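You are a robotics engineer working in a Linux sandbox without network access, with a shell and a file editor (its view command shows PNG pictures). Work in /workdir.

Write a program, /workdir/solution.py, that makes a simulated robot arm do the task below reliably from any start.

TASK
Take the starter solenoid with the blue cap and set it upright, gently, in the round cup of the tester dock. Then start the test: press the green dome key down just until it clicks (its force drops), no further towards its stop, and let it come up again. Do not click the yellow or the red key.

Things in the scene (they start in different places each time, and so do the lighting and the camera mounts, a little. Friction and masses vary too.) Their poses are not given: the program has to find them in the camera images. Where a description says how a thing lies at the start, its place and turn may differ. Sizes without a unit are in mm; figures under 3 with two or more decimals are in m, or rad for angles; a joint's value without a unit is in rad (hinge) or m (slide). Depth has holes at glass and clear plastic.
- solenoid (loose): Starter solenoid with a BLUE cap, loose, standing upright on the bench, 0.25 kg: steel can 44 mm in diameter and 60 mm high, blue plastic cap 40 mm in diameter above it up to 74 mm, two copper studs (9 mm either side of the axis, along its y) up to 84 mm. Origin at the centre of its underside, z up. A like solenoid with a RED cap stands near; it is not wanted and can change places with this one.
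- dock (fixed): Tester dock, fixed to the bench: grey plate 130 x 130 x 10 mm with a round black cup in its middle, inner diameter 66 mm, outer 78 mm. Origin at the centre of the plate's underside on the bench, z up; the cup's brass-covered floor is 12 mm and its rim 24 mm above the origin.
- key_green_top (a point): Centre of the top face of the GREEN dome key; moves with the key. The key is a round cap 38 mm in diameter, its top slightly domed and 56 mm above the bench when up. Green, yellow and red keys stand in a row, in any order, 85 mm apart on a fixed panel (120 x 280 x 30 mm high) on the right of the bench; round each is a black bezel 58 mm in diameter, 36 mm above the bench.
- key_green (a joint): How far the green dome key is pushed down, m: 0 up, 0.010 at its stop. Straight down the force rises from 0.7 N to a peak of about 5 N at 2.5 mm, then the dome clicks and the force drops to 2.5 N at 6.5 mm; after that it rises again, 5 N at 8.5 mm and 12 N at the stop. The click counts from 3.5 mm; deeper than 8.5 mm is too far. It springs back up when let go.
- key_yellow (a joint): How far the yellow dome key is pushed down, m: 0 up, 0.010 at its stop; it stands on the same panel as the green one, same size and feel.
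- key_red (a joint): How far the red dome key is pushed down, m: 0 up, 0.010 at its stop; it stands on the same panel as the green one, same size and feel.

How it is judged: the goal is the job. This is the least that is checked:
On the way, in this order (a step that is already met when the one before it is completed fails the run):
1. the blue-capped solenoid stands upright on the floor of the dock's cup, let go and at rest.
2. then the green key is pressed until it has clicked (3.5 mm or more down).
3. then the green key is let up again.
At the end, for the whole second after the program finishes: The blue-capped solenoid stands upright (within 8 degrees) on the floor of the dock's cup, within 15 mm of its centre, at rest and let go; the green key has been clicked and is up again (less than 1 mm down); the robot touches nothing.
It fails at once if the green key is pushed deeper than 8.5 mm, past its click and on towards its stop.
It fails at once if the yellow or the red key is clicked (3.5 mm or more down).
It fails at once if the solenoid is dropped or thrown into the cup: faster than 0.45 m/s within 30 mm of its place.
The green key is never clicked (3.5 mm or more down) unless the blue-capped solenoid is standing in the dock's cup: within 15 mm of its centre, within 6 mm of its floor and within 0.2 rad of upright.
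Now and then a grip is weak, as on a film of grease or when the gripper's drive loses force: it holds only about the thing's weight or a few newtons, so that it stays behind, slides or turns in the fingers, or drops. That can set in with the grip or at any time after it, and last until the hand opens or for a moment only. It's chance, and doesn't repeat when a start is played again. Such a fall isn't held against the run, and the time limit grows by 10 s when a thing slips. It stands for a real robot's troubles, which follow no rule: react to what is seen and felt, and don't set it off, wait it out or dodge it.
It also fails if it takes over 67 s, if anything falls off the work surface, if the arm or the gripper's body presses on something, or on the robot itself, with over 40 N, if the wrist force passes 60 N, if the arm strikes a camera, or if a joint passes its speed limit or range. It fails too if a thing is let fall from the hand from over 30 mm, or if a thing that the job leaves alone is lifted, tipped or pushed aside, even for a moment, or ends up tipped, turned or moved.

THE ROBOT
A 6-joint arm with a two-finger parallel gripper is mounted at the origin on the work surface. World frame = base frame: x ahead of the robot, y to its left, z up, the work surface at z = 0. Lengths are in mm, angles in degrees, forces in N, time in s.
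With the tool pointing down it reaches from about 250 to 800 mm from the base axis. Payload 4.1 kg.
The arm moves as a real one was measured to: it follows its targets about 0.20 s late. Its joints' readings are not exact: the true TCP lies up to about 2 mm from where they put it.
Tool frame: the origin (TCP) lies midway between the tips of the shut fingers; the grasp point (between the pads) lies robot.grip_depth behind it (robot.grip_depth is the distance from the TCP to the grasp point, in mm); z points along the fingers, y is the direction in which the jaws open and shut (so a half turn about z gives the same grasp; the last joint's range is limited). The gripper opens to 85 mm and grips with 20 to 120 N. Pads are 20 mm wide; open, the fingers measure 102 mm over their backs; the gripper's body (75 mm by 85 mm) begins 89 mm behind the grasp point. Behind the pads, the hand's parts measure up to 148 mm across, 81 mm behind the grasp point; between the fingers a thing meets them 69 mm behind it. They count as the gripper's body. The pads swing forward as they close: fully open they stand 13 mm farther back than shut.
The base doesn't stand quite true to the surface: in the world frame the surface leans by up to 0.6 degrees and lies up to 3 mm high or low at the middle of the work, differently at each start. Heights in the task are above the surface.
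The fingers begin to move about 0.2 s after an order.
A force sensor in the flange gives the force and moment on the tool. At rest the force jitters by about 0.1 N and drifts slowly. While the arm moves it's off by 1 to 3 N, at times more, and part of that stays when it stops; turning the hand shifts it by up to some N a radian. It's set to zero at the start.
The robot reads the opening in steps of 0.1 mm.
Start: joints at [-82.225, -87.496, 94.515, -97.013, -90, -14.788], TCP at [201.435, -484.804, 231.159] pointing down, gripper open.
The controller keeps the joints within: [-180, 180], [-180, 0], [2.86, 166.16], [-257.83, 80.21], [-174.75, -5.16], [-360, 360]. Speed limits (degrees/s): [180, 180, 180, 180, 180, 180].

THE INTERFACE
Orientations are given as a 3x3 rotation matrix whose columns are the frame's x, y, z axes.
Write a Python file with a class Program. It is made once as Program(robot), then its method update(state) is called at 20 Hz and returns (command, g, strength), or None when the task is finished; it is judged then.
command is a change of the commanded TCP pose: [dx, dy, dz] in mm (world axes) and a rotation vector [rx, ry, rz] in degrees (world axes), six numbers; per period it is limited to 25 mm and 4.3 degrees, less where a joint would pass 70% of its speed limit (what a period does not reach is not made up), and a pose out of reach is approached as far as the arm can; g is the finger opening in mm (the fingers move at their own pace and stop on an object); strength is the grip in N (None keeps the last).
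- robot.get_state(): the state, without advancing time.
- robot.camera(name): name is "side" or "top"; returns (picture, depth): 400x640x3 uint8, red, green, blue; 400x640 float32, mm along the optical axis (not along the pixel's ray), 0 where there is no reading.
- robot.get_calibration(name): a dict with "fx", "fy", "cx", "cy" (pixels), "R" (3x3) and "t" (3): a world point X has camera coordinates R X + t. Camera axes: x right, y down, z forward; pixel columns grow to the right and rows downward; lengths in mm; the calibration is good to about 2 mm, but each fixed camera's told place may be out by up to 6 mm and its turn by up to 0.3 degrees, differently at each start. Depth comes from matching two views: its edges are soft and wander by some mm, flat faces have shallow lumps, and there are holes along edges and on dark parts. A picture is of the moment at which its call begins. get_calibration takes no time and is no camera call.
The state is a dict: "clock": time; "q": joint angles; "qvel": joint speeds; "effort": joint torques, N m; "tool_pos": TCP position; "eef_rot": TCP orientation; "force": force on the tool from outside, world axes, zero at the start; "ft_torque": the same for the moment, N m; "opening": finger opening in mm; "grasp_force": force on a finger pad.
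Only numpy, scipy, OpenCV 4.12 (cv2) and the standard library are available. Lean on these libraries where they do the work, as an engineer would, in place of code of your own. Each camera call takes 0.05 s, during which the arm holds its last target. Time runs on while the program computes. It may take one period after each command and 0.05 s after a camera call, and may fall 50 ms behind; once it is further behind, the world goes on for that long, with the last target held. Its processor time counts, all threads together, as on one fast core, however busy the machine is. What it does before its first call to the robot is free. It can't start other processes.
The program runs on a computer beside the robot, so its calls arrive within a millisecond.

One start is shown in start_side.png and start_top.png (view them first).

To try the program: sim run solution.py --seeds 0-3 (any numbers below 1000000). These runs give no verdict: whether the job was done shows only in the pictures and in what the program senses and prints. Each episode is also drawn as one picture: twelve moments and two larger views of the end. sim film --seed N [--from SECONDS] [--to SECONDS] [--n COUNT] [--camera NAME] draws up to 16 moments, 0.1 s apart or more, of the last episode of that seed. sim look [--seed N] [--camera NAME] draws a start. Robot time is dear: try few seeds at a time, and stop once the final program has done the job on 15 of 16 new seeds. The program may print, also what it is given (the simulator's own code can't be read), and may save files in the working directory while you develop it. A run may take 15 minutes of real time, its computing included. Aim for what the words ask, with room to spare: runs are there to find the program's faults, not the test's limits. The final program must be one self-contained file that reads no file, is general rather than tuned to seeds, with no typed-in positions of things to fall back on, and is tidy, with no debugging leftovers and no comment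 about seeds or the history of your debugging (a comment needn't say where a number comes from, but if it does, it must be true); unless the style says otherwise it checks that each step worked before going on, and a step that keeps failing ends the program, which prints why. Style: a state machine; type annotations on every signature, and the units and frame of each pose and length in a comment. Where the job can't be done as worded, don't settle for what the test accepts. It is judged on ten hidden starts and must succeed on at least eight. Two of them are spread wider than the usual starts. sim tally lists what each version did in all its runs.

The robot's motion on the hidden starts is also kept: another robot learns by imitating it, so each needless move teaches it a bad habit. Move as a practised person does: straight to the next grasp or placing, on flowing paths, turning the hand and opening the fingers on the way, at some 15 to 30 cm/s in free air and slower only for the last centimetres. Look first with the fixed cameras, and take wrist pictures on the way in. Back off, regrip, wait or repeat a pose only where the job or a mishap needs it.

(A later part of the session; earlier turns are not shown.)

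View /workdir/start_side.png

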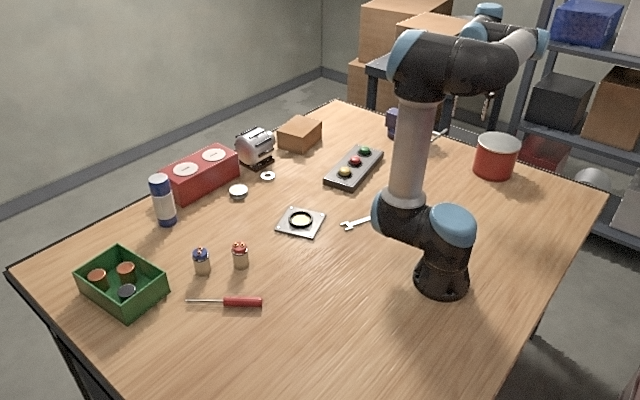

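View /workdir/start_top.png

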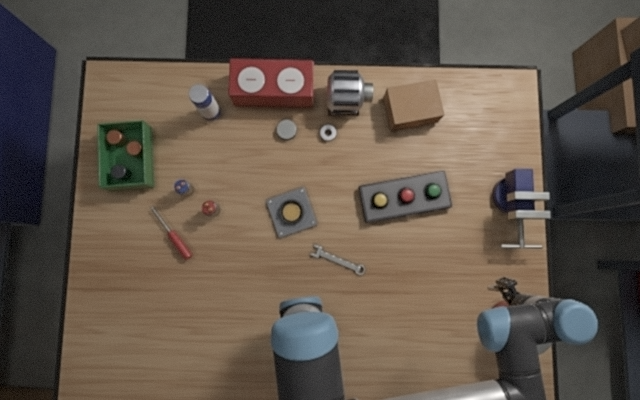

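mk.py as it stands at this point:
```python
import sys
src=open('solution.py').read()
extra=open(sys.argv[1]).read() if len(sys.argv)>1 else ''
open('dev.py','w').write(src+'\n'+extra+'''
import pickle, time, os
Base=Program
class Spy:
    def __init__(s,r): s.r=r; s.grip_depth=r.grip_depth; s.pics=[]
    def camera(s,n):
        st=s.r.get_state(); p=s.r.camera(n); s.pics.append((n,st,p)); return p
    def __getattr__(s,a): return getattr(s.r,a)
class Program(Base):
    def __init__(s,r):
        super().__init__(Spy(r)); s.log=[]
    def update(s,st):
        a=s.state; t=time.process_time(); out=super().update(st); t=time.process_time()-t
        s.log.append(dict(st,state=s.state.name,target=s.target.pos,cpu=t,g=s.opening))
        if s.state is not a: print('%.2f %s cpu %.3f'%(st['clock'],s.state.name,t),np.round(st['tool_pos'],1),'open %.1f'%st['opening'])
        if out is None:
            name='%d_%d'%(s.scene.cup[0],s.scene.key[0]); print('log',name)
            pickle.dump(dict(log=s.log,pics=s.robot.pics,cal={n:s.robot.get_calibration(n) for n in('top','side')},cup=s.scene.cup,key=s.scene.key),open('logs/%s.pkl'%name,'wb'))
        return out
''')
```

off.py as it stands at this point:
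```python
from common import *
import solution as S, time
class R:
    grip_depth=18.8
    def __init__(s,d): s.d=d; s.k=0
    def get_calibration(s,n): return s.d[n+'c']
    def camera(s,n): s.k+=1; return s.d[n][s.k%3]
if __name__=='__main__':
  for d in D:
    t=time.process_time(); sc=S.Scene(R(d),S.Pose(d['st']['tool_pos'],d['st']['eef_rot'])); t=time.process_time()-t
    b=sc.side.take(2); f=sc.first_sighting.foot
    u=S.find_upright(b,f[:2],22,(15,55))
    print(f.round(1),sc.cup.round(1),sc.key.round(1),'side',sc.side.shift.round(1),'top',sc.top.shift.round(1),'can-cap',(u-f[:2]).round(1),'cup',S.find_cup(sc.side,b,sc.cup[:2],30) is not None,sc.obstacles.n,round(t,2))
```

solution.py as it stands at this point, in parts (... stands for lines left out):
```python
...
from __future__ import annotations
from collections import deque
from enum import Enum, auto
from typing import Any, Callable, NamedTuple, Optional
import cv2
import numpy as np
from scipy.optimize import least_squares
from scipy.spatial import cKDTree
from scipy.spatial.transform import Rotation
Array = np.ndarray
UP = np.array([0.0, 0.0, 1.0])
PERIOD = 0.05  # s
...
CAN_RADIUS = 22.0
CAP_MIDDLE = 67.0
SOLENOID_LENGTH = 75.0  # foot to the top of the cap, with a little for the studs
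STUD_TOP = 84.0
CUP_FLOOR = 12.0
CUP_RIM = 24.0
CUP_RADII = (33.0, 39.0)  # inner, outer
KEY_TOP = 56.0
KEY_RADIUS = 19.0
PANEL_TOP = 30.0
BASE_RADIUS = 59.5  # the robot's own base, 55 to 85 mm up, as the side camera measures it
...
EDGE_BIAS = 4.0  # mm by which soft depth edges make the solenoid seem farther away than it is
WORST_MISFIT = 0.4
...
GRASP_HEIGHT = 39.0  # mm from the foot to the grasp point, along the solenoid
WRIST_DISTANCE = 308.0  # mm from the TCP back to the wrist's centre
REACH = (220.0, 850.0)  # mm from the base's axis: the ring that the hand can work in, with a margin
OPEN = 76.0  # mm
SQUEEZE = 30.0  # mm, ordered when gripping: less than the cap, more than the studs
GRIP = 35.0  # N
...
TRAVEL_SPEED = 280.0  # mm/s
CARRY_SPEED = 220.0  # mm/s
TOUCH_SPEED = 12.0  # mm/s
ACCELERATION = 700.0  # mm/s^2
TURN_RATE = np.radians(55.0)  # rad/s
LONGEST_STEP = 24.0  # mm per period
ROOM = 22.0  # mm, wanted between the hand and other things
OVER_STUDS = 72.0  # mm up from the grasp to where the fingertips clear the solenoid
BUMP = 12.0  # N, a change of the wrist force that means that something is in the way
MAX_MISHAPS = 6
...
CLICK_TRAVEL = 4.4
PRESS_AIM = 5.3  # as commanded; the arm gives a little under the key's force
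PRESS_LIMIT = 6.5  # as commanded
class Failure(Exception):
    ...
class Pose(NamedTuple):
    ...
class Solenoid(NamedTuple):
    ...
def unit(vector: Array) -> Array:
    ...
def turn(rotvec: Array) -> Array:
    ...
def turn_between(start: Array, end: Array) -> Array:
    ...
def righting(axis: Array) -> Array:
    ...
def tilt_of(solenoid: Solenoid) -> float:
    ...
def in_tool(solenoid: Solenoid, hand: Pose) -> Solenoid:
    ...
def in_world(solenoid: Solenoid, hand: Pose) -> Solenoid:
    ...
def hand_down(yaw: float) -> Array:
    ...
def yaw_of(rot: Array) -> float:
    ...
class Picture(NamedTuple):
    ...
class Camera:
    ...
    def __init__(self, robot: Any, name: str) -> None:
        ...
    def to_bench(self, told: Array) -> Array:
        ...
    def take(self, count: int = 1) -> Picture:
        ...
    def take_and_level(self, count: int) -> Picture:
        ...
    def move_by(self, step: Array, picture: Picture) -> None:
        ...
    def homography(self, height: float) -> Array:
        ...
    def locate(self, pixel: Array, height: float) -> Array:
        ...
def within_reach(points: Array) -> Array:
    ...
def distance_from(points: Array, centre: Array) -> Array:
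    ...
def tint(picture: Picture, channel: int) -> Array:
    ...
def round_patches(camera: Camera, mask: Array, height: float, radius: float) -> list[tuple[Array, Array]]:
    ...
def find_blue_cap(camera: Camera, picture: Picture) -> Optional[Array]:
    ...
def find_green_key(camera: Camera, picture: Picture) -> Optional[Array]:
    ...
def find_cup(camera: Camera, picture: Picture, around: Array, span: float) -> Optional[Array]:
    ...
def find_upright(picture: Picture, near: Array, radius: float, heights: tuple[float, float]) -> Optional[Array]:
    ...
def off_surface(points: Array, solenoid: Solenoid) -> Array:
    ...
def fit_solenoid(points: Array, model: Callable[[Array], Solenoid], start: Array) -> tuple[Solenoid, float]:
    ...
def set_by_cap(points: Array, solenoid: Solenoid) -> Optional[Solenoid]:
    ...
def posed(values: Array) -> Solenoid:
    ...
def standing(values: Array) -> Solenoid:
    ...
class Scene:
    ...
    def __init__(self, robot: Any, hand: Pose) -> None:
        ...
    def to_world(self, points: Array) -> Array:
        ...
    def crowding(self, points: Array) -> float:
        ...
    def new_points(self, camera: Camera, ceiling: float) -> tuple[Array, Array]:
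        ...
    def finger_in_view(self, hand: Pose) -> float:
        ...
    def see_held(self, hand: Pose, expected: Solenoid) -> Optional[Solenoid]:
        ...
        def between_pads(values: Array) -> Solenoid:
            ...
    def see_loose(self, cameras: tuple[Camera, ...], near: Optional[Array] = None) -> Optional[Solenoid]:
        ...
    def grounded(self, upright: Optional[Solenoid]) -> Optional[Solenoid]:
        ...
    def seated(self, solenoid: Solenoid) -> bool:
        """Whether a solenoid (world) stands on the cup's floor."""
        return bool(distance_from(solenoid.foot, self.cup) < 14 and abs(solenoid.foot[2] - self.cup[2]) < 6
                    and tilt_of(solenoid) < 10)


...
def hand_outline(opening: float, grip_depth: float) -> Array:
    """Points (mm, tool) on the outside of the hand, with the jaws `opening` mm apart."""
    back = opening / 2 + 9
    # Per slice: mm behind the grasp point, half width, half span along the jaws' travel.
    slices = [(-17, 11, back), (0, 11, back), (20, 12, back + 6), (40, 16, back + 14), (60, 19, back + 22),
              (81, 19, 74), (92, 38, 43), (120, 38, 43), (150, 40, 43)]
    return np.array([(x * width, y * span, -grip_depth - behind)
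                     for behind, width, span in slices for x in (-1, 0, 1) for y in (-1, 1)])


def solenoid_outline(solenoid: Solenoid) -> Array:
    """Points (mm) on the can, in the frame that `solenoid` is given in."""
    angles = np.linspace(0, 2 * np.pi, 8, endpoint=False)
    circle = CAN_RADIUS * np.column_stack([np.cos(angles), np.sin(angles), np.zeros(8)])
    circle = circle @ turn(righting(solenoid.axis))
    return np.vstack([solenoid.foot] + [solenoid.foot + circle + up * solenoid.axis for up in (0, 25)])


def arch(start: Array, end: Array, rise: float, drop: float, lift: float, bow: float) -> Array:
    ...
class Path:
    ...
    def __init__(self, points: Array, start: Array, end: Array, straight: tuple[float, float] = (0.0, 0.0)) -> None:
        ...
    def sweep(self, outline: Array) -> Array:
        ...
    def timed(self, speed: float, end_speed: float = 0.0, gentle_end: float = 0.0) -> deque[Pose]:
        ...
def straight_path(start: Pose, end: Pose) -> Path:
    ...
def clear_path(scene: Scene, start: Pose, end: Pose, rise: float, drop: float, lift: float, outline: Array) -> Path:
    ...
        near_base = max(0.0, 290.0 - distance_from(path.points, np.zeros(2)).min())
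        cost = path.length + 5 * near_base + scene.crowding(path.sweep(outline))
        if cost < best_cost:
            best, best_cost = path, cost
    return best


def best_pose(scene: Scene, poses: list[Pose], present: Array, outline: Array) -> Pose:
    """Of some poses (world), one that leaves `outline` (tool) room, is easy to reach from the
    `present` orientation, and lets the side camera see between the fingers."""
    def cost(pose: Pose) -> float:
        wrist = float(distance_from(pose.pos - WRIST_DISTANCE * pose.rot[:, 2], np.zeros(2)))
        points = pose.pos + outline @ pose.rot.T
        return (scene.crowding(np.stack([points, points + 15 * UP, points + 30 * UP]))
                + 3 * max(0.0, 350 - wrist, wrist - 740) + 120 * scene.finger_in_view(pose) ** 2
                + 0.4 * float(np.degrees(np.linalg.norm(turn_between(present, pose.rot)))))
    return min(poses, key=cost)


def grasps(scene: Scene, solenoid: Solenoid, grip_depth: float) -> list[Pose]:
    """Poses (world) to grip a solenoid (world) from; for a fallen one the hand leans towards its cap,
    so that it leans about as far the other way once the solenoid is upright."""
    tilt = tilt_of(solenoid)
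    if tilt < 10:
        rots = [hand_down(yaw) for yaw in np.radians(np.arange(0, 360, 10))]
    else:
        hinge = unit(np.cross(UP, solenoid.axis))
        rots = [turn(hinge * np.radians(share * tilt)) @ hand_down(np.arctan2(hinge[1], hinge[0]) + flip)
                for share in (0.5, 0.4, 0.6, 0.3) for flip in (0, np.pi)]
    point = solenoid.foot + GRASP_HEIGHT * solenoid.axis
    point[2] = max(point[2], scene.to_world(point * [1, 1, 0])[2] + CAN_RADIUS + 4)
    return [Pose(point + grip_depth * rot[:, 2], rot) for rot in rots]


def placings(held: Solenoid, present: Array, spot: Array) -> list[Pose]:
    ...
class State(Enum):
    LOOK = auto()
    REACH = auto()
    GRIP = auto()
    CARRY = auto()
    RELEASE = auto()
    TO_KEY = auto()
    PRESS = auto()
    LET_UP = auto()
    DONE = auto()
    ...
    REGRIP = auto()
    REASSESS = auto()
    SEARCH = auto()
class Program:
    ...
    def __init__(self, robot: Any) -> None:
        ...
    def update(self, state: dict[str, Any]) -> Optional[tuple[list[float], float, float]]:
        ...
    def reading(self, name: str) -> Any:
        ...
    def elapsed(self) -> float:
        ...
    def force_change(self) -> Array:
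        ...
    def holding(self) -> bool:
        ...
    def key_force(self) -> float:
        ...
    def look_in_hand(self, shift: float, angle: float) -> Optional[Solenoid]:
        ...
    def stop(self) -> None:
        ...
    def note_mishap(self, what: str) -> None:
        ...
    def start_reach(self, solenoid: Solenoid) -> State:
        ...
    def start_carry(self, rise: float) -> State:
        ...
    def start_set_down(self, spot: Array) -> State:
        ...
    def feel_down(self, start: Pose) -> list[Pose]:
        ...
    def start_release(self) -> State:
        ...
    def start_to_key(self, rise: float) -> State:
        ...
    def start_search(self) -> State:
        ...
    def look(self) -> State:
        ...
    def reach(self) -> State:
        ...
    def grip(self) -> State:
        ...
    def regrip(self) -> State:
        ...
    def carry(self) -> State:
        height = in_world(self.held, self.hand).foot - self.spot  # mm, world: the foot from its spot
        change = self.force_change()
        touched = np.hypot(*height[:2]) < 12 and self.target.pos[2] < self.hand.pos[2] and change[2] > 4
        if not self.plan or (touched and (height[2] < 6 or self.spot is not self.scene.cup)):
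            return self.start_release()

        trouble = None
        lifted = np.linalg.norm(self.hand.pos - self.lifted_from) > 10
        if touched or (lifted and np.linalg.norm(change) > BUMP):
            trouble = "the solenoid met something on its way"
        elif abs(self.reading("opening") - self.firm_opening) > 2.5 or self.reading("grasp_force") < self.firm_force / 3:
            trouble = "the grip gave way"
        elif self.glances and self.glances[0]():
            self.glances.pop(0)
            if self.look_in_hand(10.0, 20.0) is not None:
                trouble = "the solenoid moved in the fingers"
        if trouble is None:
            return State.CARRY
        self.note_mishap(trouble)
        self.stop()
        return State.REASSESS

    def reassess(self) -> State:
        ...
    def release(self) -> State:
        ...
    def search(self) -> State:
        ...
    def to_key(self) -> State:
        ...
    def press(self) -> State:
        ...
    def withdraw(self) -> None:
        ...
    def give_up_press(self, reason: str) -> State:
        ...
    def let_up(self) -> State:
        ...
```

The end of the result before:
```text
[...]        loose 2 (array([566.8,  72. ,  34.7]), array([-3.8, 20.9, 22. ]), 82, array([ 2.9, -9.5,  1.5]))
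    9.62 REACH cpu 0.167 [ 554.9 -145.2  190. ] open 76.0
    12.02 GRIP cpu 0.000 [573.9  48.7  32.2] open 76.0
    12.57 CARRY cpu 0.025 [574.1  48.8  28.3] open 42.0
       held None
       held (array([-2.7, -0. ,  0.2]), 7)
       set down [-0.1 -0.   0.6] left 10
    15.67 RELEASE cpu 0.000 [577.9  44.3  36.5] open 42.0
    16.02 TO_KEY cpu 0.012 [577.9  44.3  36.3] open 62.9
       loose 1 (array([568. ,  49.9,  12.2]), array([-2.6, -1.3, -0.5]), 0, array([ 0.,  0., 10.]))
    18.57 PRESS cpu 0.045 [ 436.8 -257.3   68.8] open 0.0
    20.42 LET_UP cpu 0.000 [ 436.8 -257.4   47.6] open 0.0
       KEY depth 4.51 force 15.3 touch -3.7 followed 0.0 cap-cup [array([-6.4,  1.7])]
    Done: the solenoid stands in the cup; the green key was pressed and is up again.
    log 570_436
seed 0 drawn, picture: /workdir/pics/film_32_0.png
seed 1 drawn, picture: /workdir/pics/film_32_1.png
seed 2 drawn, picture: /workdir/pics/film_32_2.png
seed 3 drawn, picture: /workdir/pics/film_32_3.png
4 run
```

```bash
cd /workdir; sim film --seed 3 --from 6 --to 17 --n 16 --camera side
```

View /workdir/pics/film_32_3.png

```text
picture: /workdir/pics/part_1_3.png
```

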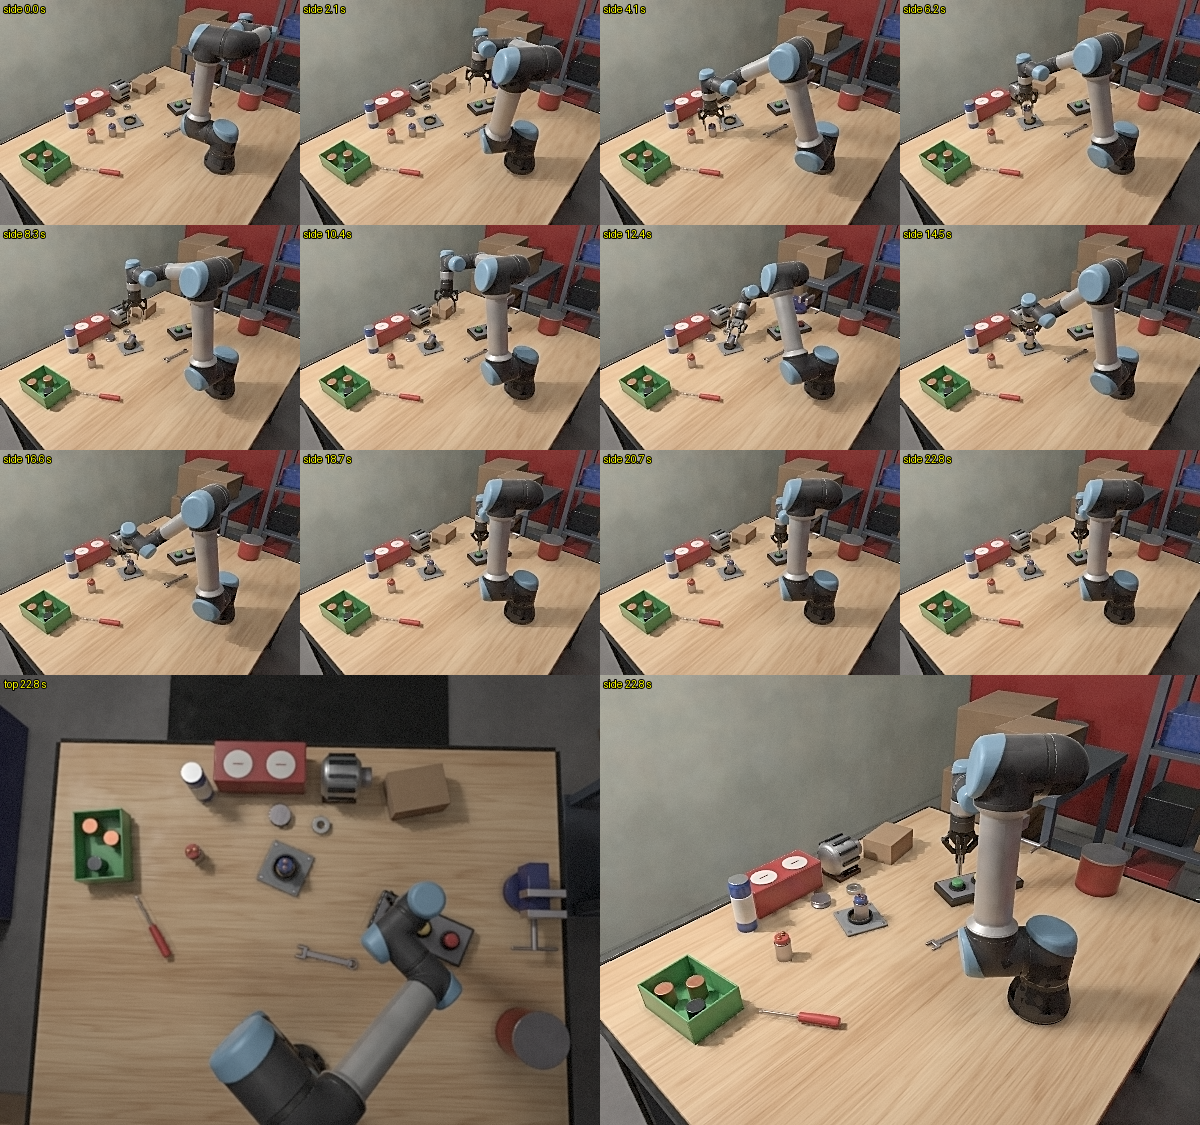

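```bash
cd /workdir; cat x_info.py > x_lie.py; cat >> x_lie.py <<'E'
P1=Program
class Program(P1):
    done=False; gen=None
    def carry(s):
        if s.done: return super().carry()
        s.gen=s.gen or s.tip()
        return next(s.gen)
    def tip(s):
        h=np.radians({555:180,403:0,434:90}.get(int(s.scene.cup[0]+.3),-140)); a=s.target
        R=turn(np.cross(UP,[np.cos(h),np.sin(h),0])*np.radians(50))
        b=Pose(a.pos+40*UP,a.rot); c=Pose(a.pos+40*UP,R@a.rot); d=Pose(a.pos+16*UP,c.rot)
        s.plan=straight_path(a,b).timed(100); s.plan.extend(Path(np.array([b.pos,c.pos+UP]),b.rot,c.rot).timed(100)); s.plan.extend(straight_path(c,d).timed(100))
        while s.plan: yield State.CARRY
        s.opening=85
        for _ in range(20): yield State.CARRY
        e=Pose(d.pos+90*UP,d.rot); s.plan=straight_path(d,e).timed(150); s.plan.extend(straight_path(e,Pose(e.pos+10*UP,a.rot)).timed(100))
        while s.plan: yield State.CARRY
        s.done=True; print('   TIPPED',np.degrees(h))
        yield s.start_search()
E
python3 mk.py x_lie.py; sim run dev.py --seeds 1,5,7,9
```

```text
seed 1: ran (27.59 s, 0.09 s of it while the program computed)
  peaks (forces smoothed over 0.04 s; joint_speed as a share of its limit): {'wrist_N': 17.7, 'joint_speed': 0.53}
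  printed:
    0.00 REACH cpu 0.366 [ 201.4 -484.8  231.2] open 85.3
    4.89 GRIP cpu 0.000 [448.  409.8  24.3] open 76.0
    5.44 CARRY cpu 0.027 [448.4 409.9  20.6] open 42.2
       TIPPED 180.0
    10.79 SEARCH cpu 0.001 [449.4 410.3 133.7] open 85.0
       loose 1 (array([472.2, 529.4,  19.8]), array([-82.9, 399.8,   9.4]), 89, array([-9.8,  2.2,  0.2]))
       loose 2 (array([468.9, 530.9,  23.4]), array([-86.1, 401.3,  13. ]), 92, array([-9.8,  1.9, -0.4]))
       loose 2 (array([468.7, 531.6,  21.7]), array([-86.4, 402.1,  11.3]), 91, array([-9.8,  1.8, -0.2]))
    13.19 REACH cpu 0.141 [564.2 224.4 190. ] open 76.0
    15.74 GRIP cpu 0.000 [438.8 536.9  13.8] open 76.0
    16.29 CARRY cpu 0.035 [439.  537.1  10. ] open 41.4
       held (array([ 1. , -0. ,  1.6]), 6)
       held (array([ 6.6, -0. ,  5.5]), 6)
    At 19.8 s the solenoid met something on its way.
    19.79 REASSESS cpu 0.000 [547.6 138.4  47.8] open 41.4
       held (array([ 2.2, -0. ,  4.4]), 7)
    20.19 CARRY cpu 0.049 [547.6 138.5  47.9] open 41.4
       set down [-0.4  0.5  2.7] left 20
    20.69 RELEASE cpu 0.000 [549.2 136.7  47.7] open 41.4
    21.04 TO_KEY cpu 0.013 [549.2 136.7  47.5] open 62.3
       loose 1 (array([554.3, 127.7,  10.3]), array([-0.8, -1.8, -0.2]), 0, array([ 0.,  0., 10.]))
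    23.74 PRESS cpu 0.062 [ 464.1 -194.1   68. ] open 0.0
    25.24 LET_UP cpu 0.000 [ 464.1 -194.3   51.2] open 0.0
       KEY depth 4.57 force 15.7 touch 0.9 followed 0.0 cap-cup [array([-4. , -1.4])]
    Done: the solenoid stands in the cup; the green key was pressed and is up again.
    log 555_464
seed 5: ran (22.37 s, 0.07 s of it while the program computed)
  peaks (forces smoothed over 0.04 s; joint_speed as a share of its limit): {'wrist_N': 19.72, 'joint_speed': 0.6}
  printed:
    0.00 REACH cpu 0.324 [ 201.4 -484.8  231.2] open 85.3
    4.67 GRIP cpu 0.000 [599.8 299.6  25.3] open 76.0
    5.22 CARRY cpu 0.041 [600.2 299.7  21.7] open 42.2
       TIPPED -140.0
    10.57 SEARCH cpu 0.000 [601.8 300.2 135. ] open 85.0
       loose 1 (array([604. , 312.2,   1.1]), array([199.9,  82.7, -11.1]), 0, array([ 0.,  0., 10.]))
    10.93 REACH cpu 0.056 [600.  299.8 138.2] open 76.0
    12.28 GRIP cpu 0.000 [604.  312.2  25.3] open 76.0
    12.82 CARRY cpu 0.018 [604.3 312.3  21.8] open 42.2
       held (array([-0.3,  0. , -0.1]), 2)
       held (array([0.5, 0. , 3.5]), 2)
       set down [0.  0.  0.8] left 10
    15.62 RELEASE cpu 0.000 [404.1 229.5  33.2] open 42.2
    15.97 TO_KEY cpu 0.011 [404.1 229.5  33. ] open 63.1
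       loose 1 (array([400.4, 231.3,  11.9]), array([-3.7,  1.9, -0.3]), 0, array([ 0.,  0., 10.]))
    18.52 PRESS cpu 0.051 [525.6 -92.3  66.3] open 0.0
    20.02 LET_UP cpu 0.001 [525.8 -92.5  49.5] open 0.0
       KEY depth 4.51 force 14.9 touch 0.8 followed 0.0 cap-cup [array([-3.9, -1.3])]
    Done: the solenoid stands in the cup; the green key was pressed and is up again.
    log 404_525
seed 7: stopped at 7.07 s: the arm or the gripper's body pressed on something with over 40 N (7.07 s, 0.12 s of it while the program computed)
  peaks (forces smoothed over 0.04 s; joint_speed as a share of its limit): {'wrist_N': 8.23, 'joint_speed': 0.65}
  printed:
    0.00 REACH cpu 0.380 [ 201.4 -484.8  231.2] open 85.3
    4.42 GRIP cpu 0.000 [356.5 293.6  25.2] open 76.0
    4.97 CARRY cpu 0.040 [356.9 293.7  21.4] open 42.4
seed 9: ran (22.52 s, 0.17 s of it while the program computed)
  peaks (forces smoothed over 0.04 s; joint_speed as a share of its limit): {'wrist_N': 16.4, 'joint_speed': 0.58}
  printed:
    0.00 REACH cpu 0.364 [ 201.4 -484.8  231.2] open 85.3
    4.77 GRIP cpu 0.000 [621.6 280.   21.8] open 76.0
    5.32 CARRY cpu 0.034 [622.  280.   18.2] open 41.7
       TIPPED -140.0
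    10.67 SEARCH cpu 0.001 [623.6 280.5 131.5] open 85.0
       loose 1 (array([624.8, 284.4,  -2.6]), array([ 64.8, 162.1, -12.8]), 0, array([ 0.,  0., 10.]))
    11.02 REACH cpu 0.080 [621.9 280.1 134.6] open 76.0
    12.32 GRIP cpu 0.000 [624.8 284.3  21.7] open 76.0
    12.87 CARRY cpu 0.028 [625.1 284.4  18.1] open 42.2
       held (array([-0.9,  0. ,  3.6]), 0)
       held (array([-1.4,  0. ,  1.9]), 3)
       set down [-0.1 -0.   0.7] left 10
    15.47 RELEASE cpu 0.000 [560.  122.2  31. ] open 42.2
    15.82 TO_KEY cpu 0.013 [560.  122.2  30.9] open 63.1
       loose 1 (array([559.6, 129.9,  13.2]), array([-0.5,  7.7,  3. ]), 0, array([ 0.,  0., 10.]))
    18.62 PRESS cpu 0.040 [ 472.4 -278.5   68.6] open 0.0
    20.17 LET_UP cpu 0.000 [ 472.4 -278.8   51.4] open 0.0
       KEY depth 4.50 force 14.5 touch 0.3 followed 0.0 cap-cup [array([-2.6,  6.1])]
    Done: the solenoid stands in the cup; the green key was pressed and is up again.
    log 560_472
seed 1 drawn, picture: /workdir/pics/film_36_1.png
seed 5 drawn, picture: /workdir/pics/film_36_5.png
seed 7 drawn, picture: /workdir/pics/film_36_7.png
seed 9 drawn, picture: /workdir/pics/film_36_9.png
4 run
```

View /workdir/pics/film_36_7.png

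View /workdir/pics/film_36_1.png

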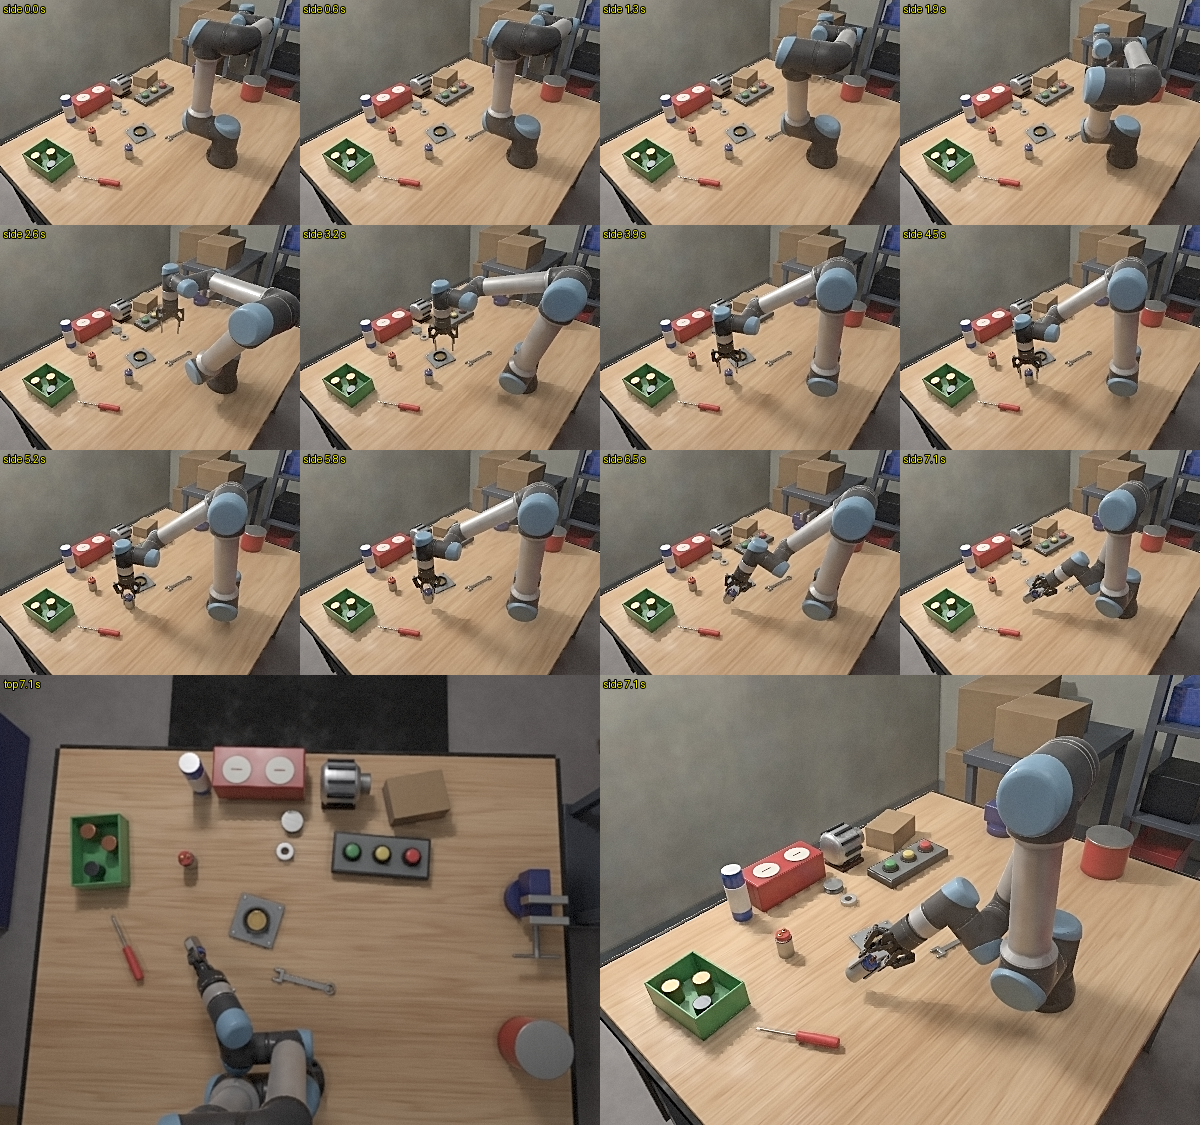

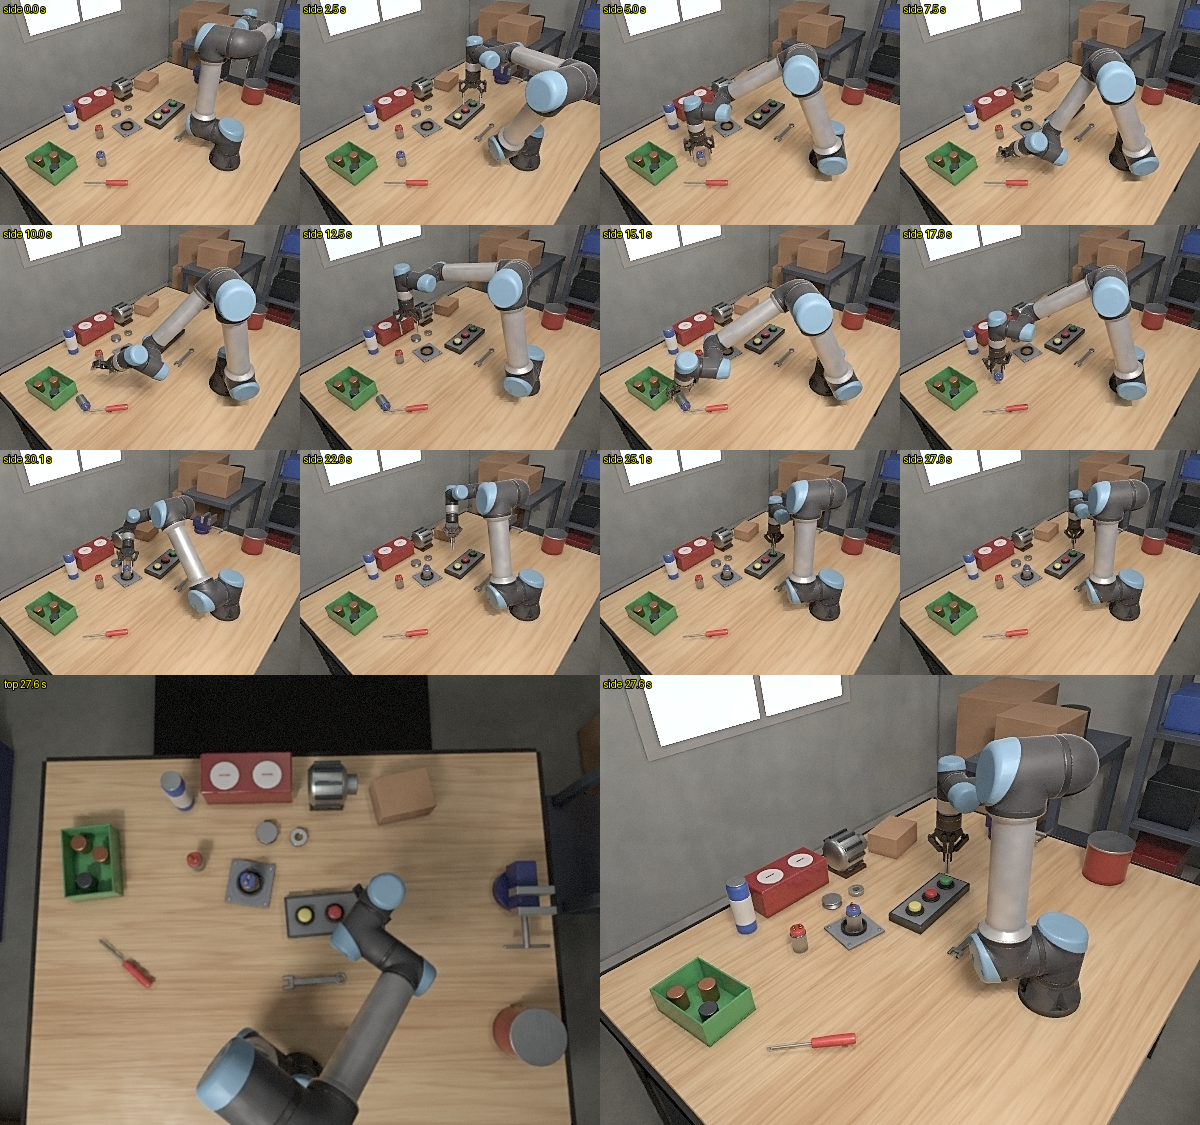

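```bash
cd /workdir; python3 - <<'E'
s=open('solution.py').read()
def rep(a,b):
    global s
    assert s.count(a)==1,(s.count(a),a); s=s.replace(a,b)
a=s.index('def best_pose'); b=s.index('def grasps(')
s=s[:a]+'''def best_pose(scene: Scene, poses: list[Pose], present: Array, outline: Array) -> Pose:
    """The pose (world) that best leaves `outline` (tool) room, needs little turning from the
    `present` orientation, and lets the side camera see between the fingers."""
    def safe(pose: Pose) -> bool:
        """A leaning hand must keep its wrist within reach and off the arm's shoulder."""
        wrist = distance_from(pose.pos - WRIST_DISTANCE * pose.rot[:, 2], np.zeros(2))  # mm from the base's axis
        return bool(pose.rot[2, 2] < -0.98 or 320 < wrist < 790)

    def cost(pose: Pose) -> float:
        points = pose.pos + outline @ pose.rot.T
        angle = float(np.degrees(np.linalg.norm(turn_between(present, pose.rot))))
        return (scene.crowding(np.stack([points, points + 15 * UP, points + 30 * UP]))
                + 120 * scene.finger_in_view(pose) ** 2 + 0.4 * angle)

    poses = [pose for pose in poses if safe(pose)]
    if not poses:
        raise Failure("the arm has no safe pose for the solenoid as it lies")
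    return min(poses, key=cost)


'''+s[b:]
rep('''    tilt = tilt_of(solenoid)
    if tilt < 10:
        rots = [hand_down(yaw) for yaw in np.radians(np.arange(0, 360, 10))]
    else:
        hinge = unit(np.cross(UP, solenoid.axis))
        rots = [turn(hinge * np.radians(share * tilt)) @ hand_down(np.arctan2(hinge[1], hinge[0]) + flip)
                for share in (0.5, 0.4, 0.6, 0.3) for flip in (0, np.pi)]
''','''    tilt = tilt_of(solenoid)
    if tilt < 10:
        rots = [hand_down(yaw) for yaw in np.radians(np.arange(0, 360, 10))]
    else:
        hinge = unit(np.cross(UP, solenoid.axis))
        # Leaning less keeps the wrist off the shoulder where the cap points at the nearby base.
        inward = distance_from(solenoid.foot + WRIST_DISTANCE / 2 * solenoid.axis, np.zeros(2)) < 350
        rots = [turn(hinge * np.radians(share * tilt)) @ hand_down(np.arctan2(hinge[1], hinge[0]) + flip)
                for share in ((0.2, 0.3) if inward else (0.3, 0.4, 0.5, 0.6)) for flip in (0, np.pi)]
''')
a=s.index("    # Per slice:"); b=s.index("def solenoid_outline")
s=s[:a]+'''    # Per slice: mm behind the grasp point, half width, half span along the jaws' travel.
    fingers = [(-17, 11, back), (0, 11, back), (20, 12, back + 6), (40, 16, back + 14), (60, 19, back + 22),
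               (81, 19, 74)]
    body = [(92, 38, 43), (125, 38, 43), (160, 40, 43), (200, 42, 42), (240, 50, 50), (280, 60, 60)]
    return np.array([(x * width, y * span, -grip_depth - behind)
                     for slices, ys in ((fingers, (-1, 1)), (body, (-1, 0, 1)))
                     for behind, width, span in slices for x in (-1, 0, 1) for y in ys])


'''+s[b:]
rep("abs(solenoid.foot[2] - self.cup[2]) < 6","abs(solenoid.foot[2] - self.cup[2]) < 9")
rep("(height[2] < 6 or","(height[2] < 7.5 or")
open('solution.py','w').write(s)
E
cat > off5.py <<'E'
from off import *
import re
for d in D:
    r=R(d); sc=S.Scene(r,S.Pose(d['st']['tool_pos'],d['st']['eef_rot'])); p=sc.top.take(2); h=p.points[...,2]
    b=S.tint(p,2); g=S.tint(p,1); bt=np.median(b[abs(h)<4])
    caps=[(round(float(np.percentile(b[m],75)-bt),2),int(m.sum()),round(float(S.distance_from(c,sc.first_sighting.foot)))) for c,m in S.round_patches(sc.top,(b>bt+.27)&~(h<40)&~(h>100),67,20) if S.within_reach(c)]
    keys=[(round(float(g[m].mean()),2),int(m.sum()),round(float(S.distance_from(c,sc.key)))) for c,m in S.round_patches(sc.top,g>.12,51,19)]
    sco=[]; om=cv2.matchTemplate
    def mt(*a):
        x=om(*a); y=x.copy(); i=np.unravel_index(y.argmax(),y.shape); m=y.max(); y[max(0,i[0]-12):i[0]+12,max(0,i[1]-12):i[1]+12]=0; sco.append((round(float(m),2),round(float(y.max()),2))); return x
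    cv2.matchTemplate=mt; S.find_cup(sc.top,p,np.zeros(2),850); S.find_cup(sc.side,sc.side.take(2),sc.cup[:2],30); cv2.matchTemplate=om
    print(caps,keys,sco)
E
python3 off5.py; awk 'length>120{print FILENAME": "FNR}' solution.py; sed -n '/^class Program/,$p' solution.py
```

```text
[(0.47, 85, 1328), (0.63, 182, 0), (0.39, 128, 145)] [(0.26, 224, 0)] [(0.84, 0.61), (0.83, 0.08)]
[(0.39, 126, 1149), (0.39, 178, 1210), (0.64, 164, 0), (0.4, 112, 212), (0.31, 82, 346), (0.38, 101, 695)] [(0.26, 220, 0)] [(0.83, 0.7), (0.84, 0.15)]
[(0.57, 149, 1), (0.44, 174, 287), (0.36, 81, 672)] [(0.25, 221, 0)] [(0.87, 0.58), (0.86, 0.05)]
[(0.55, 131, 0), (0.4, 114, 384)] [(0.27, 221, 0)] [(0.85, 0.58), (0.8, 0.1)]
[(0.32, 77, 487), (0.61, 172, 1), (0.38, 103, 223), (0.39, 116, 745)] [(0.25, 205, 0)] [(0.82, 0.7), (0.78, 0.05)]
[(0.36, 106, 295), (0.6, 141, 0), (0.34, 70, 524)] [(0.26, 220, 0)] [(0.87, 0.68), (0.84, 0.1)]
[(0.41, 99, 995), (0.63, 167, 0), (0.44, 101, 362), (0.34, 76, 587)] [(0.25, 205, 0)] [(0.87, 0.55), (0.83, 0.11)]
[(0.35, 78, 1066), (0.46, 95, 1206), (0.45, 91, 1162), (0.53, 142, 0), (0.32, 79, 298), (0.34, 132, 698)] [(0.21, 162, 0)] [(0.8, 0.71), (0.74, 0.06)]
[(0.61, 159, 0), (0.39, 100, 366), (0.31, 78, 495)] [(0.27, 222, 0)] [(0.84, 0.72), (0.82, 0.13)]
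[(0.43, 127, 323), (0.57, 140, 0), (0.37, 84, 492)] [(0.28, 210, 0)] [(0.84, 0.68), (0.78, 0.1)]
[(0.62, 148, 0), (0.43, 121, 322), (0.36, 59, 239), (0.39, 120, 555)] [(0.27, 214, 0)] [(0.84, 0.7), (0.79, 0.16)]
[(0.32, 95, 726), (0.41, 108, 1096), (0.47, 66, 1130), (0.33, 112, 281), (0.52, 146, 0), (0.4, 141, 544)] [(0.23, 168, 0)] [(0.84, 0.72), (0.8, 0.13)]
solution.py: 848
solution.py: 891
class Program:
    """The state machine. Each state's handler runs once per period and returns the next state."""

    def __init__(self, robot: Any) -> None:
        self.robot = robot
        self.handlers: dict[State, Callable[[], State]] = {
            State.LOOK: self.look, State.REACH: self.reach, State.GRIP: self.grip, State.CARRY: self.carry,
            State.RELEASE: self.release, State.TO_KEY: self.to_key, State.PRESS: self.press,
            State.LET_UP: self.let_up, State.REGRIP: self.regrip, State.REASSESS: self.reassess,
            State.SEARCH: self.search}
        self.state = State.LOOK
        self.entered = 0.0  # s, when the state began
        self.mishaps = 0
        self.scene: Scene

        self.readings: deque[dict[str, Any]] = deque(maxlen=8)  # the robot's latest states
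        self.hand: Pose  # world, as measured
        self.target: Pose  # world, as commanded
        self.plan: deque[Pose] = deque()  # world, the coming targets
        self.opening = OPEN  # mm, as commanded

        self.solenoid: Solenoid  # world, where it is to be gripped
        self.held: Solenoid  # tool
        self.firm_opening = 0.0  # mm, of the present grip
        self.firm_force = 0.0  # N on a pad, of the present grip
        self.spot = np.zeros(3)  # mm, world: where the foot is being set down
        self.lifted_from = np.zeros(3)  # mm, world: the TCP at the start of the carry
        self.glances: list[Callable[[], bool]] = []  # when to look at the held solenoid, in order
        self.stepped_aside = False
        self.last_seen: Optional[Solenoid] = None  # world, a fallen solenoid that may still be rolling

        self.key_up: Optional[float] = None  # mm, world z of the TCP at the first touch of the key
        self.key_peak = 0.0  # N
        self.key_followed = 0.0  # mm, world z of the TCP when the rising key was last felt
        self.press_failure: Optional[str] = None

    def update(self, state: dict[str, Any]) -> Optional[tuple[list[float], float, float]]:
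        """One period: the change of pose (mm and degrees, world), the opening (mm) and the grip (N)."""
        self.readings.append(state)
        self.hand = Pose(np.asarray(state["tool_pos"]), np.asarray(state["eef_rot"]))
        if self.state is State.LOOK:
            self.target = self.hand
        try:
            following = self.handlers[self.state]()
        except Failure as failure:
            print(f"Stopped in {self.state.name}: {failure}.")
            return None
        if following is State.DONE:
            print("Done: the solenoid stands in the cup; the green key was pressed and is up again.")
            return None
        if following is not self.state:
            self.state, self.entered = following, state["clock"]

        goal = self.plan.popleft() if self.plan else self.target
        step = goal.pos - self.target.pos
        step = unit(step) * min(float(np.linalg.norm(step)), LONGEST_STEP)
        command = [*step, *np.degrees(turn_between(self.target.rot, goal.rot))]
        self.target = Pose(self.target.pos + step, goal.rot)
        return command, self.opening, GRIP

    # ---- what is felt

    def reading(self, name: str) -> Any:
        return self.readings[-1][name]

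    def elapsed(self) -> float:
        """Seconds in the present state."""
        return self.reading("clock") - self.entered

    def force_change(self) -> Array:
        """The wrist force (N, world) less its recent level, which leaves out the sensor's slow errors."""
        return self.reading("force") - np.median([reading["force"] for reading in self.readings], axis=0)

    def holding(self) -> bool:
        return SQUEEZE + 3 < self.reading("opening") < 2 * CAN_RADIUS + 5

    def key_force(self) -> float:
        """The force (N) on the shut fingertips; the pads read it more finely than the wrist."""
        return 2 * self.reading("grasp_force")

    def look_in_hand(self, shift: float, angle: float) -> Optional[Solenoid]:
        """The held solenoid (tool), if it is seen to have moved by `shift` mm or turned by `angle` degrees."""
        seen = self.scene.see_held(self.hand, self.held)
        if seen is None:
            return None
        moved = seen.foot - self.held.foot + SOLENOID_LENGTH / 2 * (seen.axis - self.held.axis)
        turned = np.degrees(np.arccos(np.clip(seen.axis @ self.held.axis, -1, 1)))
        if turned > angle:
            return seen
        return Solenoid(self.held.foot + moved, self.held.axis) if np.linalg.norm(moved) > shift else None

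    # ---- starting a step

    def stop(self) -> None:
        """Give up the plan and go no further across or down."""
        here = np.append(self.hand.pos[:2], max(self.hand.pos[2], self.target.pos[2]))
        self.plan = deque([Pose(here, self.target.rot)])

    def note_mishap(self, what: str) -> None:
        self.mishaps += 1
        if self.mishaps > MAX_MISHAPS:
            raise Failure(f"too many mishaps, the last being that {what}")
        print(f"At {self.reading('clock'):.1f} s {what}.")

    def start_reach(self, solenoid: Solenoid) -> State:
        """Go to grip a solenoid (world)."""
        outline = hand_outline(OPEN, self.robot.grip_depth)
        goal = best_pose(self.scene, grasps(self.scene, solenoid, self.robot.grip_depth), self.target.rot, outline)
        path = clear_path(self.scene, self.target, goal, 0.0, OVER_STUDS, 60.0, outline)
        self.plan = path.timed(TRAVEL_SPEED, end_speed=TOUCH_SPEED, gentle_end=40.0)
        self.solenoid, self.opening = solenoid, OPEN
        return State.REACH

    def start_carry(self, rise: float) -> State:
        """Go `rise` mm up and take the held solenoid to the cup, feeling for its floor at the end."""
        self.spot, self.lifted_from = self.scene.cup, self.hand.pos
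        poses = placings(self.held, self.target.rot, self.spot + 5 * UP)
        goal = best_pose(self.scene, poses, self.target.rot, hand_outline(OPEN, self.robot.grip_depth))
        outline = np.vstack([hand_outline(2 * CAN_RADIUS, self.robot.grip_depth), solenoid_outline(self.held)])
        path = clear_path(self.scene, self.target, goal, rise, 24.0, 18.0, outline)
        self.plan = path.timed(CARRY_SPEED, end_speed=TOUCH_SPEED, gentle_end=30.0)
        self.plan.extend(self.feel_down(goal))
        self.glances = [lambda: self.hand.pos[2] > self.lifted_from[2] + min(12.0, rise / 2),
                        lambda: np.linalg.norm(self.target.pos - goal.pos) < 24]
        return State.CARRY

    def start_set_down(self, spot: Array) -> State:
        """Stand the held solenoid on `spot` (mm, world), which lies about straight below it."""
        self.spot, self.glances = spot, []
        goal = placings(self.held, self.target.rot, spot)[0]
        above = min(8.0, self.target.pos[2] - goal.pos[2])
        goal = Pose(goal.pos + above * UP, goal.rot)
        self.plan = straight_path(self.target, goal).timed(80.0, end_speed=TOUCH_SPEED, gentle_end=20.0)
        self.plan.extend(self.feel_down(goal))
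        return State.CARRY

    def feel_down(self, start: Pose) -> list[Pose]:
        """Poses (world) down from `start` to below where the foot meets its spot, even if it has not slid."""
        step = TOUCH_SPEED * PERIOD
        lowest = self.spot[2] + GRASP_HEIGHT + self.robot.grip_depth * start.rot[2, 2] - 8
        lowest = min(lowest, start.pos[2] - 8)
        return [Pose(start.pos - down * UP, start.rot) for down in np.arange(step, start.pos[2] - lowest, step)]

    def start_release(self) -> State:
        self.stop()
        self.opening = OPEN
        return State.RELEASE

    def start_to_key(self, rise: float) -> State:
        """Go `rise` mm up and over to just above the green key."""
        goal = Pose(self.scene.key + 9 * UP, hand_down(yaw_of(self.target.rot)))
        path = clear_path(self.scene, self.target, goal, rise, 15.0, 35.0, hand_outline(0.0, self.robot.grip_depth))
        self.plan = path.timed(TRAVEL_SPEED, end_speed=TOUCH_SPEED, gentle_end=20.0)
        return State.TO_KEY

    def start_search(self) -> State:
        """Open the hand and raise it out of the cameras' way."""
        height = max(self.target.pos[2], self.scene.cup[2] + STUD_TOP + 30)
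        clear = Pose(np.append(self.target.pos[:2], height), self.target.rot)
        self.plan = straight_path(self.target, clear).timed(150.0)
        self.plan.extend([clear] * 6)
        self.opening, self.stepped_aside, self.last_seen = OPEN, False, None
        return State.SEARCH

    # ---- the states

    def look(self) -> State:
        self.scene = Scene(self.robot, self.hand)
        return self.start_reach(self.scene.first_sighting)

    def reach(self) -> State:
        if np.linalg.norm(self.force_change()) > BUMP:
            self.note_mishap("the hand met something on its way to the solenoid")
            self.stop()
            return State.REASSESS
        if self.plan:
            return State.REACH
        self.opening = SQUEEZE
        return State.GRIP

    def grip(self) -> State:
        openings = [reading["opening"] for reading in self.readings][-3:]
        if self.elapsed() < 1.5 and (np.ptp(openings) > 0.3 or self.elapsed() < 0.4):
            return State.GRIP
        if not self.holding():
            self.note_mishap("the fingers missed the solenoid")
            return self.start_search()
        if self.reading("grasp_force") < GRIP / 2:
            self.note_mishap("the grip was weak")
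            self.opening = OPEN
            return State.REGRIP
        self.held = in_tool(self.solenoid, self.target)
        self.firm_opening, self.firm_force = self.reading("opening"), self.reading("grasp_force")
        return self.start_carry(36.0)

    def regrip(self) -> State:
        if self.reading("opening") < 2 * CAN_RADIUS + 6:
            if self.elapsed() > 2:
                raise Failure("the fingers do not open")
            return State.REGRIP
        self.opening = SQUEEZE
        return State.GRIP

    def carry(self) -> State:
        height = in_world(self.held, self.hand).foot - self.spot  # mm, world: the foot from its spot
        change = self.force_change()
        touched = np.hypot(*height[:2]) < 12 and self.target.pos[2] < self.hand.pos[2] and change[2] > 4
        if not self.plan or (touched and (height[2] < 7.5 or self.spot is not self.scene.cup)):
            return self.start_release()

        trouble = None
        lifted = np.linalg.norm(self.hand.pos - self.lifted_from) > 10
        if touched or (lifted and np.linalg.norm(change) > BUMP):
            trouble = "the solenoid met something on its way"
        elif abs(self.reading("opening") - self.firm_opening) > 2.5 or self.reading("grasp_force") < self.firm_force / 3:
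            trouble = "the grip gave way"
        elif self.glances and self.glances[0]():
            self.glances.pop(0)
            if self.look_in_hand(10.0, 20.0) is not None:
                trouble = "the solenoid moved in the fingers"
        if trouble is None:
            return State.CARRY
        self.note_mishap(trouble)
        self.stop()
        return State.REASSESS

    def reassess(self) -> State:
        """At rest after a mishap: put the solenoid down where that is safe, else take it on to the cup."""
        if self.elapsed() < 0.4:
            return State.REASSESS
        if not self.holding():
            return self.start_search()
        self.held = self.look_in_hand(4.0, 10.0) or self.held
        self.firm_opening, self.firm_force = self.reading("opening"), self.reading("grasp_force")
        foot = in_world(self.held, self.hand).foot
        if distance_from(foot, self.scene.cup) < 6 and foot[2] < self.scene.cup[2] + 6:
            return self.start_set_down(self.scene.cup)
        below = self.scene.to_world(foot * [1, 1, 0])
        column = below + np.outer(np.arange(10, 100, 15), UP)
        if self.scene.obstacles.query(column)[0].min() > CAN_RADIUS + 6:
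            return self.start_set_down(below)
        return self.start_carry(max(2.0, self.scene.cup[2] + 25 - foot[2]))

    def release(self) -> State:
        if self.reading("opening") < 2 * CAN_RADIUS + 12:
            if self.elapsed() > 2:
                raise Failure("the fingers do not open")
            return State.RELEASE
        return self.start_to_key(OVER_STUDS) if self.spot is self.scene.cup else self.start_search()

    def search(self) -> State:
        if self.plan:
            return State.SEARCH
        cameras = (self.scene.top, self.scene.side) if self.stepped_aside else (self.scene.side,)
        seen = self.scene.see_loose(cameras)
        if seen is not None and self.stepped_aside and self.scene.seated(seen):
            return self.start_to_key(0.0)
        if seen is not None and tilt_of(seen) < 10 and (self.stepped_aside or distance_from(seen.foot, self.scene.cup) > 40):
            return self.start_reach(seen)
        if not self.stepped_aside:
            # One that has fallen, or may lean on the cup, needs the top camera too: swing out of its view.
            swing = turn(-UP * 220.0 / float(distance_from(self.target.pos, np.zeros(2))))
            aside = Pose(swing @ self.target.pos * [1, 1, 0] + 190 * UP, hand_down(yaw_of(self.target.rot)))
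            outline = hand_outline(OPEN, self.robot.grip_depth)
            self.plan = clear_path(self.scene, self.target, aside, 5.0, 0.0, 10.0, outline).timed(TRAVEL_SPEED)
            self.plan.extend([aside] * 4)
            self.stepped_aside = True
        elif seen is not None and self.last_seen is not None and np.linalg.norm(seen.foot - self.last_seen.foot) < 5:
            return self.start_reach(seen)
        elif self.elapsed() > 15:
            raise Failure("the solenoid is lost" if seen is None else "the solenoid does not come to rest")
        else:
            self.last_seen = seen
            self.plan.extend([self.target] * 8)
        return State.SEARCH

    def to_key(self) -> State:
        if distance_from(self.hand.pos, self.scene.cup) > 25 or self.hand.pos[2] > self.scene.cup[2] + STUD_TOP:
            self.opening = 0.0
        if self.plan or (self.reading("opening") > 5 and self.elapsed() < 8):
            return State.TO_KEY
        if self.reading("opening") > 5:
            raise Failure("the fingers do not shut")
        for cameras in ((self.scene.top,), (self.scene.side,), (self.scene.top, self.scene.side)):
            seen = self.scene.see_loose(cameras, near=self.scene.cup)
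            if seen is not None and self.scene.seated(seen):
                return self.press()
        self.note_mishap("the solenoid was not standing in the cup")
        return self.start_search()

    def press(self) -> State:
        force, height = self.key_force(), self.hand.pos[2]
        if self.key_up is None and force > 0.2:
            # Over its first millimetre the key's force rises from 0.7 N by about 2.6 N.
            self.key_up = height + float(np.clip((force - 0.7) / 2.6, 0, 1))

        if self.key_up is None:
            if height < self.scene.key[2] - 10 or self.force_change()[2] > 4:
                return self.give_up_press("the fingertips did not find the green key")
            lowest = height - 4.0  # mm, world: the target stays this near, for the key may be anywhere now
        else:
            travel = self.key_up - height
            self.key_peak = max(self.key_peak, force)
            if travel > CLICK_TRAVEL or (travel > 3.8 and force < 0.8 * self.key_peak):
                self.key_followed = height
                self.withdraw()
                return State.LET_UP
            if force > 35 or self.elapsed() > 5:
                return self.give_up_press(f"the green key stuck {travel:.1f} mm down")
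            stalled = abs(height - self.readings[-2]["tool_pos"][2]) < 0.04
            lowest = self.key_up - (PRESS_LIMIT if stalled else PRESS_AIM)
        down = float(np.clip(self.target.pos[2] - lowest, 0, TOUCH_SPEED * PERIOD))
        self.plan.append(Pose(self.target.pos - down * UP, self.target.rot))
        return State.PRESS

    def withdraw(self) -> None:
        """Leave the key: slowly while it comes up, then clear of it."""
        eased = Pose(self.target.pos + 7 * UP, self.target.rot)
        self.plan = deque(Pose(self.target.pos + up * UP, self.target.rot) for up in np.linspace(1, 7, 7))
        self.plan.extend(straight_path(eased, Pose(eased.pos + 25 * UP, eased.rot)).timed(120.0))
        self.plan.extend([self.plan[-1]] * 4)

    def give_up_press(self, reason: str) -> State:
        self.press_failure = reason
        self.withdraw()
        return State.LET_UP

    def let_up(self) -> State:
        if self.key_force() > 0.2:
            self.key_followed = self.hand.pos[2]
        if self.plan:
            return State.LET_UP
        if self.press_failure is not None:
            raise Failure(self.press_failure)
        if self.key_up - self.key_followed > 2.5:
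            raise Failure("the green key did not follow the fingers up")
        return State.DONE
```

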